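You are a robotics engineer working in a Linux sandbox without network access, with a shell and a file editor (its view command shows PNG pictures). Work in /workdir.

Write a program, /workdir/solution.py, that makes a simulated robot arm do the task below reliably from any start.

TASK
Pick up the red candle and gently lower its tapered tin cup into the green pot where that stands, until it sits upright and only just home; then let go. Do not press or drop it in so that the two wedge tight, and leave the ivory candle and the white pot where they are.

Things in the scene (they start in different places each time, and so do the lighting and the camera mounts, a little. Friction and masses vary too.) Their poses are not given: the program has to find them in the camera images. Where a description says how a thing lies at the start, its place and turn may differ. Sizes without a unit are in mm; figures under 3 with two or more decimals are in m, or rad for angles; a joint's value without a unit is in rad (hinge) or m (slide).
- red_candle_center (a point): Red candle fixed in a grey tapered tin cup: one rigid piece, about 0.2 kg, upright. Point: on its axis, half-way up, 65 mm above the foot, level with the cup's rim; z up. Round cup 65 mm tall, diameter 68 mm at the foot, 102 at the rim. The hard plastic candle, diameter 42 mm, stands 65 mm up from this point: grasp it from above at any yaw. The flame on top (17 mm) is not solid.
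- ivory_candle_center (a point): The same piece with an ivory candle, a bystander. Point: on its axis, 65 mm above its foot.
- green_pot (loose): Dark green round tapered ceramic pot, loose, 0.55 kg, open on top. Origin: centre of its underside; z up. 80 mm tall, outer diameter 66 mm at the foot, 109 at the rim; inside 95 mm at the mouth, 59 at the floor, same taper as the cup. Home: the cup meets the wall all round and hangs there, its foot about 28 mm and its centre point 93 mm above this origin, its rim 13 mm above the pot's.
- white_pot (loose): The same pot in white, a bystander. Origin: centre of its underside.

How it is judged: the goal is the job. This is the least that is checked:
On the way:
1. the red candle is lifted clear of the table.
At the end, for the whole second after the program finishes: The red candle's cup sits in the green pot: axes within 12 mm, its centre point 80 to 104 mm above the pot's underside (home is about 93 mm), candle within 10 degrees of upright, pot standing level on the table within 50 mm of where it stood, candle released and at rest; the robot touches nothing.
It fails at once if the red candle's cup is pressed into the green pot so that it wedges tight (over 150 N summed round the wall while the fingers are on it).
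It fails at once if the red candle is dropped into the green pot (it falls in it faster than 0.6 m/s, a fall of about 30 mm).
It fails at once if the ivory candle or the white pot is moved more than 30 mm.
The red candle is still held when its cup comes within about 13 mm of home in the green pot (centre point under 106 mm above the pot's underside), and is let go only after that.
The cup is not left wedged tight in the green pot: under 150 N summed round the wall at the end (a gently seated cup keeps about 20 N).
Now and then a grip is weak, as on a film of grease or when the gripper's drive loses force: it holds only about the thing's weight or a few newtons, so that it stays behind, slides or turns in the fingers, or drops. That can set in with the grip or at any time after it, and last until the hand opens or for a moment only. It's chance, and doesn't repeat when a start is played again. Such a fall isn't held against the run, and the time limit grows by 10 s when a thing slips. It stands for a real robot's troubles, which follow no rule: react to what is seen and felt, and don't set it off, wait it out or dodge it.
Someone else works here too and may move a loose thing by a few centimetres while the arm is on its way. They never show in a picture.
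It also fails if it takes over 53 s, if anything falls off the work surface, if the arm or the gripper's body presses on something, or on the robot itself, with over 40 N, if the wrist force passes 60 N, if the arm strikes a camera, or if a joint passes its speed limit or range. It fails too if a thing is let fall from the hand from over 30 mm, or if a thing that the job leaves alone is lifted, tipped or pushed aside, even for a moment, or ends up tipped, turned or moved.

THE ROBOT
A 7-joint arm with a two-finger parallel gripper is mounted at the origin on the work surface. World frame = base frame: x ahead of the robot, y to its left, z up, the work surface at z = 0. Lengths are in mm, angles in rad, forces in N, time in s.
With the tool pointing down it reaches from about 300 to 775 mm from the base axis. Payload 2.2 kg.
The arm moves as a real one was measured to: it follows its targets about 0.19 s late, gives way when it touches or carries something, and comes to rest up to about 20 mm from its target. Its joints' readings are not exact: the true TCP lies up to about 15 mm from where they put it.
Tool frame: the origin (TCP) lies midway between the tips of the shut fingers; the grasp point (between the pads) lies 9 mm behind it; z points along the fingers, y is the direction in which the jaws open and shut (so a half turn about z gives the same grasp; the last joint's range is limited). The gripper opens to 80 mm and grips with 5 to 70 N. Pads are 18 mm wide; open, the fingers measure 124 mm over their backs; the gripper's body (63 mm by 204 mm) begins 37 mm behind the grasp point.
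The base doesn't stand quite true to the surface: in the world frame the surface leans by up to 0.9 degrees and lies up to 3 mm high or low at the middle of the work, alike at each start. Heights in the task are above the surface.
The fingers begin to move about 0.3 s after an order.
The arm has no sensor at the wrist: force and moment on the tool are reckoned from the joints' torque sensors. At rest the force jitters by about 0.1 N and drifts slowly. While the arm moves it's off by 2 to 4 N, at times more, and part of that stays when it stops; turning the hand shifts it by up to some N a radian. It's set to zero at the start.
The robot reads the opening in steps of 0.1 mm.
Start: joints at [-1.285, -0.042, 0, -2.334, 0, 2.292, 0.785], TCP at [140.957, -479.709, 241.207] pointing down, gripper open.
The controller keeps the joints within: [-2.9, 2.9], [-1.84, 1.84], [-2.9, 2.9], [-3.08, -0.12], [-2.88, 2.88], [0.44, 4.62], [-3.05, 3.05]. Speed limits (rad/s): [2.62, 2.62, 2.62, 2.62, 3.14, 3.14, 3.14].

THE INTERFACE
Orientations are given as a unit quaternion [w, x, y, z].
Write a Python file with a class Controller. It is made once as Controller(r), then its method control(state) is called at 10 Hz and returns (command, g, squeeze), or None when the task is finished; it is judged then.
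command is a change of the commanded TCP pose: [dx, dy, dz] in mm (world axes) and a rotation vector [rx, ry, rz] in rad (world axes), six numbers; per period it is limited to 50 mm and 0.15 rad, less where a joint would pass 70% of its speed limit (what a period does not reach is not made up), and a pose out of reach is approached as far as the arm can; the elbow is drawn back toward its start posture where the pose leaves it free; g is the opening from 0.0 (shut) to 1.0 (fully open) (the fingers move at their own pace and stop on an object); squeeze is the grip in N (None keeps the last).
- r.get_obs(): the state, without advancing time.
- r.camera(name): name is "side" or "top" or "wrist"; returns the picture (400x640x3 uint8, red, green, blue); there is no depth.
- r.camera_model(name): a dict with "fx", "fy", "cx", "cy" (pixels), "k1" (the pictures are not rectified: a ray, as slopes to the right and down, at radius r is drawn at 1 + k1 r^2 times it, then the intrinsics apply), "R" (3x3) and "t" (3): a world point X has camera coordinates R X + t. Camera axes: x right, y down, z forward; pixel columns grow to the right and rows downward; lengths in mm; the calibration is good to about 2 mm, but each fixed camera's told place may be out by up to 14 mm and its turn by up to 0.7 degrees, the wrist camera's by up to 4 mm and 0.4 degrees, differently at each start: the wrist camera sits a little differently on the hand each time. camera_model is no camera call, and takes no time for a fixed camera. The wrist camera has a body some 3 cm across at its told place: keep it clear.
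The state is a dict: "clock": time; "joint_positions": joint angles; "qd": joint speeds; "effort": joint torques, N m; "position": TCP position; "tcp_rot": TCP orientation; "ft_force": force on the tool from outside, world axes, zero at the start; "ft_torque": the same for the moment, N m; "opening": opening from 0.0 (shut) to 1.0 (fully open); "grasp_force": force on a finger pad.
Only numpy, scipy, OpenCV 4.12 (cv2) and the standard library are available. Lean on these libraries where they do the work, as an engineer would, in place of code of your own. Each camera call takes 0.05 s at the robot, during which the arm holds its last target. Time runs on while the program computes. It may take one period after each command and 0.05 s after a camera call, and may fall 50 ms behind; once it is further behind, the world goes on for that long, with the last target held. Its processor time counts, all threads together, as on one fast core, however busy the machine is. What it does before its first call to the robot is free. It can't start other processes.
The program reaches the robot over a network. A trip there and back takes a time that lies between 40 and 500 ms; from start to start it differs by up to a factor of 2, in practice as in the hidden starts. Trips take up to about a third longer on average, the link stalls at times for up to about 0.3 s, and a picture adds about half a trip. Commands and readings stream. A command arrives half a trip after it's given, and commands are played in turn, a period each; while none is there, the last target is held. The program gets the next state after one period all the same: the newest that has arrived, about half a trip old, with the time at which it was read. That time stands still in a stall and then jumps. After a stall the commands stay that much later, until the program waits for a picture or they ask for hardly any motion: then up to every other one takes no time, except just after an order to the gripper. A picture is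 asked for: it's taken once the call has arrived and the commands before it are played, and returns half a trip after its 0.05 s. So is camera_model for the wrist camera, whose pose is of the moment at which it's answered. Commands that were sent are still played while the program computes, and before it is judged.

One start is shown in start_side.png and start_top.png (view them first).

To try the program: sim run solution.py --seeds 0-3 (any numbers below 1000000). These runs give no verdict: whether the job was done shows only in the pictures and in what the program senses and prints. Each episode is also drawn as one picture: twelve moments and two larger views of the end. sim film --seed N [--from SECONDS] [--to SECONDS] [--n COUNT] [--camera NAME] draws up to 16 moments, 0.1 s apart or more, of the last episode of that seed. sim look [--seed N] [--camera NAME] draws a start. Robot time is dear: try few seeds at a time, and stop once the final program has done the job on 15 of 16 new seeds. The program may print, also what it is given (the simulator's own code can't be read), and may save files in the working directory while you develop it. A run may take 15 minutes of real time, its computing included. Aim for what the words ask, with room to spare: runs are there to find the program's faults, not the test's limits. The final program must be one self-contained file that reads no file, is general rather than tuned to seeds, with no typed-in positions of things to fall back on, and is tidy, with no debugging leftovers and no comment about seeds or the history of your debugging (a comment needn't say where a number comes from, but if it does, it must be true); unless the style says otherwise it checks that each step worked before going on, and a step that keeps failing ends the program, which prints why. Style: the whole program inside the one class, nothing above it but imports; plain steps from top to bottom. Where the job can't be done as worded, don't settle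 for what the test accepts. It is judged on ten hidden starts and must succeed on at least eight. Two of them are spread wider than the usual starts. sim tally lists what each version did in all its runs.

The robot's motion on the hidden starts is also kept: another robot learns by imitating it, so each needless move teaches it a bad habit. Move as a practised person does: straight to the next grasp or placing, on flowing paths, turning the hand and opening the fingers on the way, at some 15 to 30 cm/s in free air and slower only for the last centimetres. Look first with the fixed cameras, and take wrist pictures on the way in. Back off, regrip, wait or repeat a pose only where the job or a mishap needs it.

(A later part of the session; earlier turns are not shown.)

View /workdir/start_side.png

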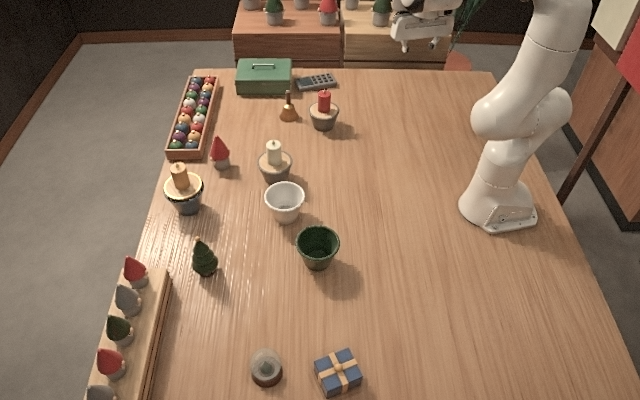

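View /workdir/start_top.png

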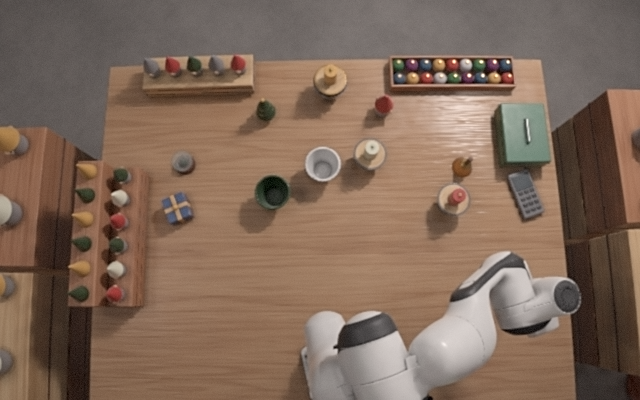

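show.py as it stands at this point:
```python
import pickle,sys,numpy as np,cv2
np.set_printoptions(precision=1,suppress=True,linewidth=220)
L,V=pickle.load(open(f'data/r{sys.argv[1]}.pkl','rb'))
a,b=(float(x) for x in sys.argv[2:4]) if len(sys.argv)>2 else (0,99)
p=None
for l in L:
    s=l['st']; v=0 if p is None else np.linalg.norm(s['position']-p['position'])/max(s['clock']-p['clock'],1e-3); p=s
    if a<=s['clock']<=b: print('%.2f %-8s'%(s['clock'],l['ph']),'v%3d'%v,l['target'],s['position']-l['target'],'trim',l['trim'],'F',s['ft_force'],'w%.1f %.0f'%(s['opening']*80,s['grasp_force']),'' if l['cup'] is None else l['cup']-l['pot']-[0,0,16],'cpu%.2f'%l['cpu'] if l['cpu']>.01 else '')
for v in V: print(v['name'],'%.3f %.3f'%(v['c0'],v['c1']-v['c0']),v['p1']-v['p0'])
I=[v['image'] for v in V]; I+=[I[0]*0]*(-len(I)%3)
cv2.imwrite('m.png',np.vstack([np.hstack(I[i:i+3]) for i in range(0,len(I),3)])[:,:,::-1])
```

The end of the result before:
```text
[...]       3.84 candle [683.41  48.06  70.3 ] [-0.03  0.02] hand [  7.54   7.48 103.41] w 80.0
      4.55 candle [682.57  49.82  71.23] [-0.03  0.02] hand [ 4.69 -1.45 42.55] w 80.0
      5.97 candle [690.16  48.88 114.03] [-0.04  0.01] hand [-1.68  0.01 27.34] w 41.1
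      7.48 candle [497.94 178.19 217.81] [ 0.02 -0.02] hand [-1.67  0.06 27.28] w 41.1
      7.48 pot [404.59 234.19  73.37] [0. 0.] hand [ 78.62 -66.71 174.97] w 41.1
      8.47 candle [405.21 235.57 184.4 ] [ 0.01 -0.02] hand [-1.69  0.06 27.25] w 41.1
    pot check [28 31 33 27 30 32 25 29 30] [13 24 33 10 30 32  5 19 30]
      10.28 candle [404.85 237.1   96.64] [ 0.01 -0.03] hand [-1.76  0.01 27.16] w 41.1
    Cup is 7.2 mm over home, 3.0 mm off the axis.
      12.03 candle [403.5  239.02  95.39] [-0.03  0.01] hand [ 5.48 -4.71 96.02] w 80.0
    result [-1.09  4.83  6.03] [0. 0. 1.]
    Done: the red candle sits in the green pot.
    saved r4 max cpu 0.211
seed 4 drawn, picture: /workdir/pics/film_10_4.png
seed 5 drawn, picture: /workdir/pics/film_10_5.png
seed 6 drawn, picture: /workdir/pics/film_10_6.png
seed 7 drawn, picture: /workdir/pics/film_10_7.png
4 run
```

```bash
cd /workdir; python3 show.py 4 8 11 ; python3 -c "
import pickle,cv2,numpy as np
g=lambda r,i:pickle.load(open(f'data/r{r}.pkl','rb'))[1][i]['image']
I=[g(2,2),g(2,3),g(4,5),g(5,4),g(5,5),g(5,6),g(5,7),g(5,8),g(4,7)]
cv2.imwrite('m.png',np.vstack([np.hstack(I[i:i+3]) for i in range(0,len(I),3)])[:,:,::-1])"
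```

View /workdir/m.png

```text
8.04 carry    v162 [404.1 235.4 210.6] [ 34.  -18.8  32.7] trim [0.  1.8 5.6] F [-2.6 -4.6 -1.8] w41.1 40 [ 33.3 -19.2 126.6] 
8.15 carry    v167 [403.8 235.7 194.9] [20.9 -7.8 43.5] trim [0.  1.8 5.6] F [-4.2 -3.2 -1.2] w41.1 40 [ 20.   -8.  121.7] 
8.25 carry    v153 [403.8 235.7 183.6] [10.6 -0.7 45.9] trim [0.  1.8 5.6] F [-4.8 -2.2 -2. ] w41.1 40 [  9.8  -0.9 112.9] 
8.34 seat     v142 [404.4 235.7 172.6] [ 2.9  1.7 46.2] trim [0.5 1.5 5.6] F [-3.2 -2.3 -0.6] w41.1 40 [-2.3  1.1 85.9] cpu0.06
8.57 seat     v125 [404.5 235.6 162.9] [-3.8 -0.2 28.5] trim [1.1 1.6 5.6] F [-4.7 -3.8 -2.3] w41.1 40 [-3.8 -0.2 74.7] 
8.66 seat     v 66 [404.6 235.6 154. ] [-3.2 -0.9 31.4] trim [1.4 1.9 5.6] F [-4.6 -3.3 -1.8] w41.1 40 [-3.2 -0.9 68.7] 
8.77 seat     v 62 [404.6 235.5 145.9] [-1.  -1.2 33. ] trim [1.2 2.2 5.6] F [-4.  -4.1 -0.7] w41.1 40 [-1.  -1.2 62.3] 
8.87 seat     v 77 [404.5 235.5 139. ] [ 0.1 -1.3 32.2] trim [0.8 2.5 5.6] F [-3.7 -3.  -1.9] w41.1 40 [ 0.1 -1.3 54.6] 
8.97 seat     v 90 [404.5 235.5 133.3] [ 0.3 -1.2 28.9] trim [0.7 2.5 5.6] F [-3.9 -1.8 -1.2] w41.1 40 [ 0.3 -1.2 45.6] 
9.07 seat     v 90 [404.5 235.5 128.9] [-0.  -0.8 24.3] trim [0.8 2.5 5.6] F [-4.5 -2.8 -2.5] w41.1 40 [-0.  -0.8 36.6] 
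9.17 seat     v 80 [404.6 235.5 125.6] [-0.4 -0.3 19.6] trim [1.1 2.4 5.6] F [-4.5 -2.6 -1.6] w41.1 40 [-0.4 -0.3 28.5] 
9.26 seat     v 64 [404.6 235.5 123.1] [-0.6  0.6 16.2] trim [1.2 2.2 5.6] F [-5.5 -2.2 -1.5] w41.1 40 [-0.6  0.6 22.7] 
9.37 seat     v 48 [404.6 235.5 121.3] [-0.9  2.2 13. ] trim [1.3 1.7 5.6] F [-5.4 -2.5 -1.6] w41.1 40 [-0.9  2.2 17.7] 
9.47 seat     v 33 [404.6 235.5 119.5] [-1.1  3.  11.6] trim [1.3 1.7 5.6] F [-5.5 -1.3  0.4] w41.1 40 [-1.1  3.  14.5] 
9.57 seat     v 22 [404.6 235.4 117.7] [-1.   3.4 11.1] trim [1.5 1.1 5.6] F [-5.5 -0.2  0. ] w41.1 40 [-1.   3.4 12.2] 
9.67 seat     v 16 [404.6 235.4 115.9] [-0.8  3.3 11.3] trim [1.5 1.1 5.6] F [-5.1 -1.2  0.8] w41.1 40 [-0.8  3.3 10.6] 
9.77 seat     v 13 [404.5 235.5 114.1] [-0.6  3.1 11.8] trim [1.5 1.1 5.6] F [-5.7 -1.6  0.9] w41.1 40 [-0.6  3.1  9.3] 
9.87 seat     v 11 [404.5 235.5 112.3] [-0.3  2.9 12.5] trim [1.5 1.1 5.6] F [-5.6 -1.7  2. ] w41.1 40 [-0.3  2.9  8.2] 
9.97 seat     v  7 [404.5 235.5 110.5] [ 0.1  2.7 13.7] trim [1.5 1.1 5.6] F [-5.3 -1.6  3.1] w41.1 40 [0.1 2.7 7.6] 
10.07 seat     v  3 [404.5 235.5 114.1] [0.3 2.8 9.8] trim [1.5 1.1 5.6] F [-5.7 -1.5  5. ] w41.1 40 [0.4 2.8 7.3] 
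10.17 let_go   v  1 [404.5 235.5 114.1] [0.3 2.9 9.7] trim [1.5 1.1 5.6] F [-6.4 -1.4  5. ] w41.1 40  cpu0.03
10.38 let_go   v  1 [404.5 235.5 114.1] [0.1 3.3 9.6] trim [1.5 1.1 5.6] F [-6.5 -1.7  5.2] w41.1 40  
10.48 let_go   v  0 [404.5 235.5 114.1] [0.  3.2 9.6] trim [1.5 1.1 5.6] F [-6.7 -1.2  5.6] w41.1 40  
10.58 let_go   v  0 [404.5 235.5 114.1] [0.1 3.2 9.6] trim [1.5 1.1 5.6] F [-6.9 -1.2  6. ] w41.1 40  
10.68 let_go   v  2 [404.5 235.5 114.1] [0.1 3.1 9.4] trim [1.5 1.1 5.6] F [-4.9 -1.6  0.8] w43.3 0  
10.78 let_go   v 20 [404.5 235.5 121.4] [0.5 1.4 1.1] trim [1.3 0.8 5.6] F [-4.4 -3.1  0.9] w51.9 0  
10.88 let_go   v 21 [404.5 235.5 135.9] [  1.5  -0.4 -14.3] trim [1.  1.  5.6] F [-4.3 -2.4  0.7] w62.4 0  
10.98 let_go   v  8 [404.5 235.5 155.2] [  1.9  -1.2 -33.8] trim [0.6 1.3 5.6] F [-3.8 -1.9  0.7] w72.4 0  
top 0.025 0.000 [0. 0. 0.]
side 0.025 0.000 [0. 0. 0.]
wrist 2.958 0.167 [28.8 30.2 -1.7]
wrist 3.725 0.117 [  1.8   1.1 -19.1]
wrist 4.433 0.117 [  0.1   0.6 -13.4]
wrist 5.850 0.125 [ 1.  -0.3 32. ]
wrist 7.375 0.108 [-19.1  11.4   0.7]
wrist 8.342 0.125 [ -5.2  -0.6 -16.3]
wrist 10.167 0.117 [-0.2  0.2 -0.1]
wrist 11.683 0.350 [-0.5 -0.7 -0.3]
```

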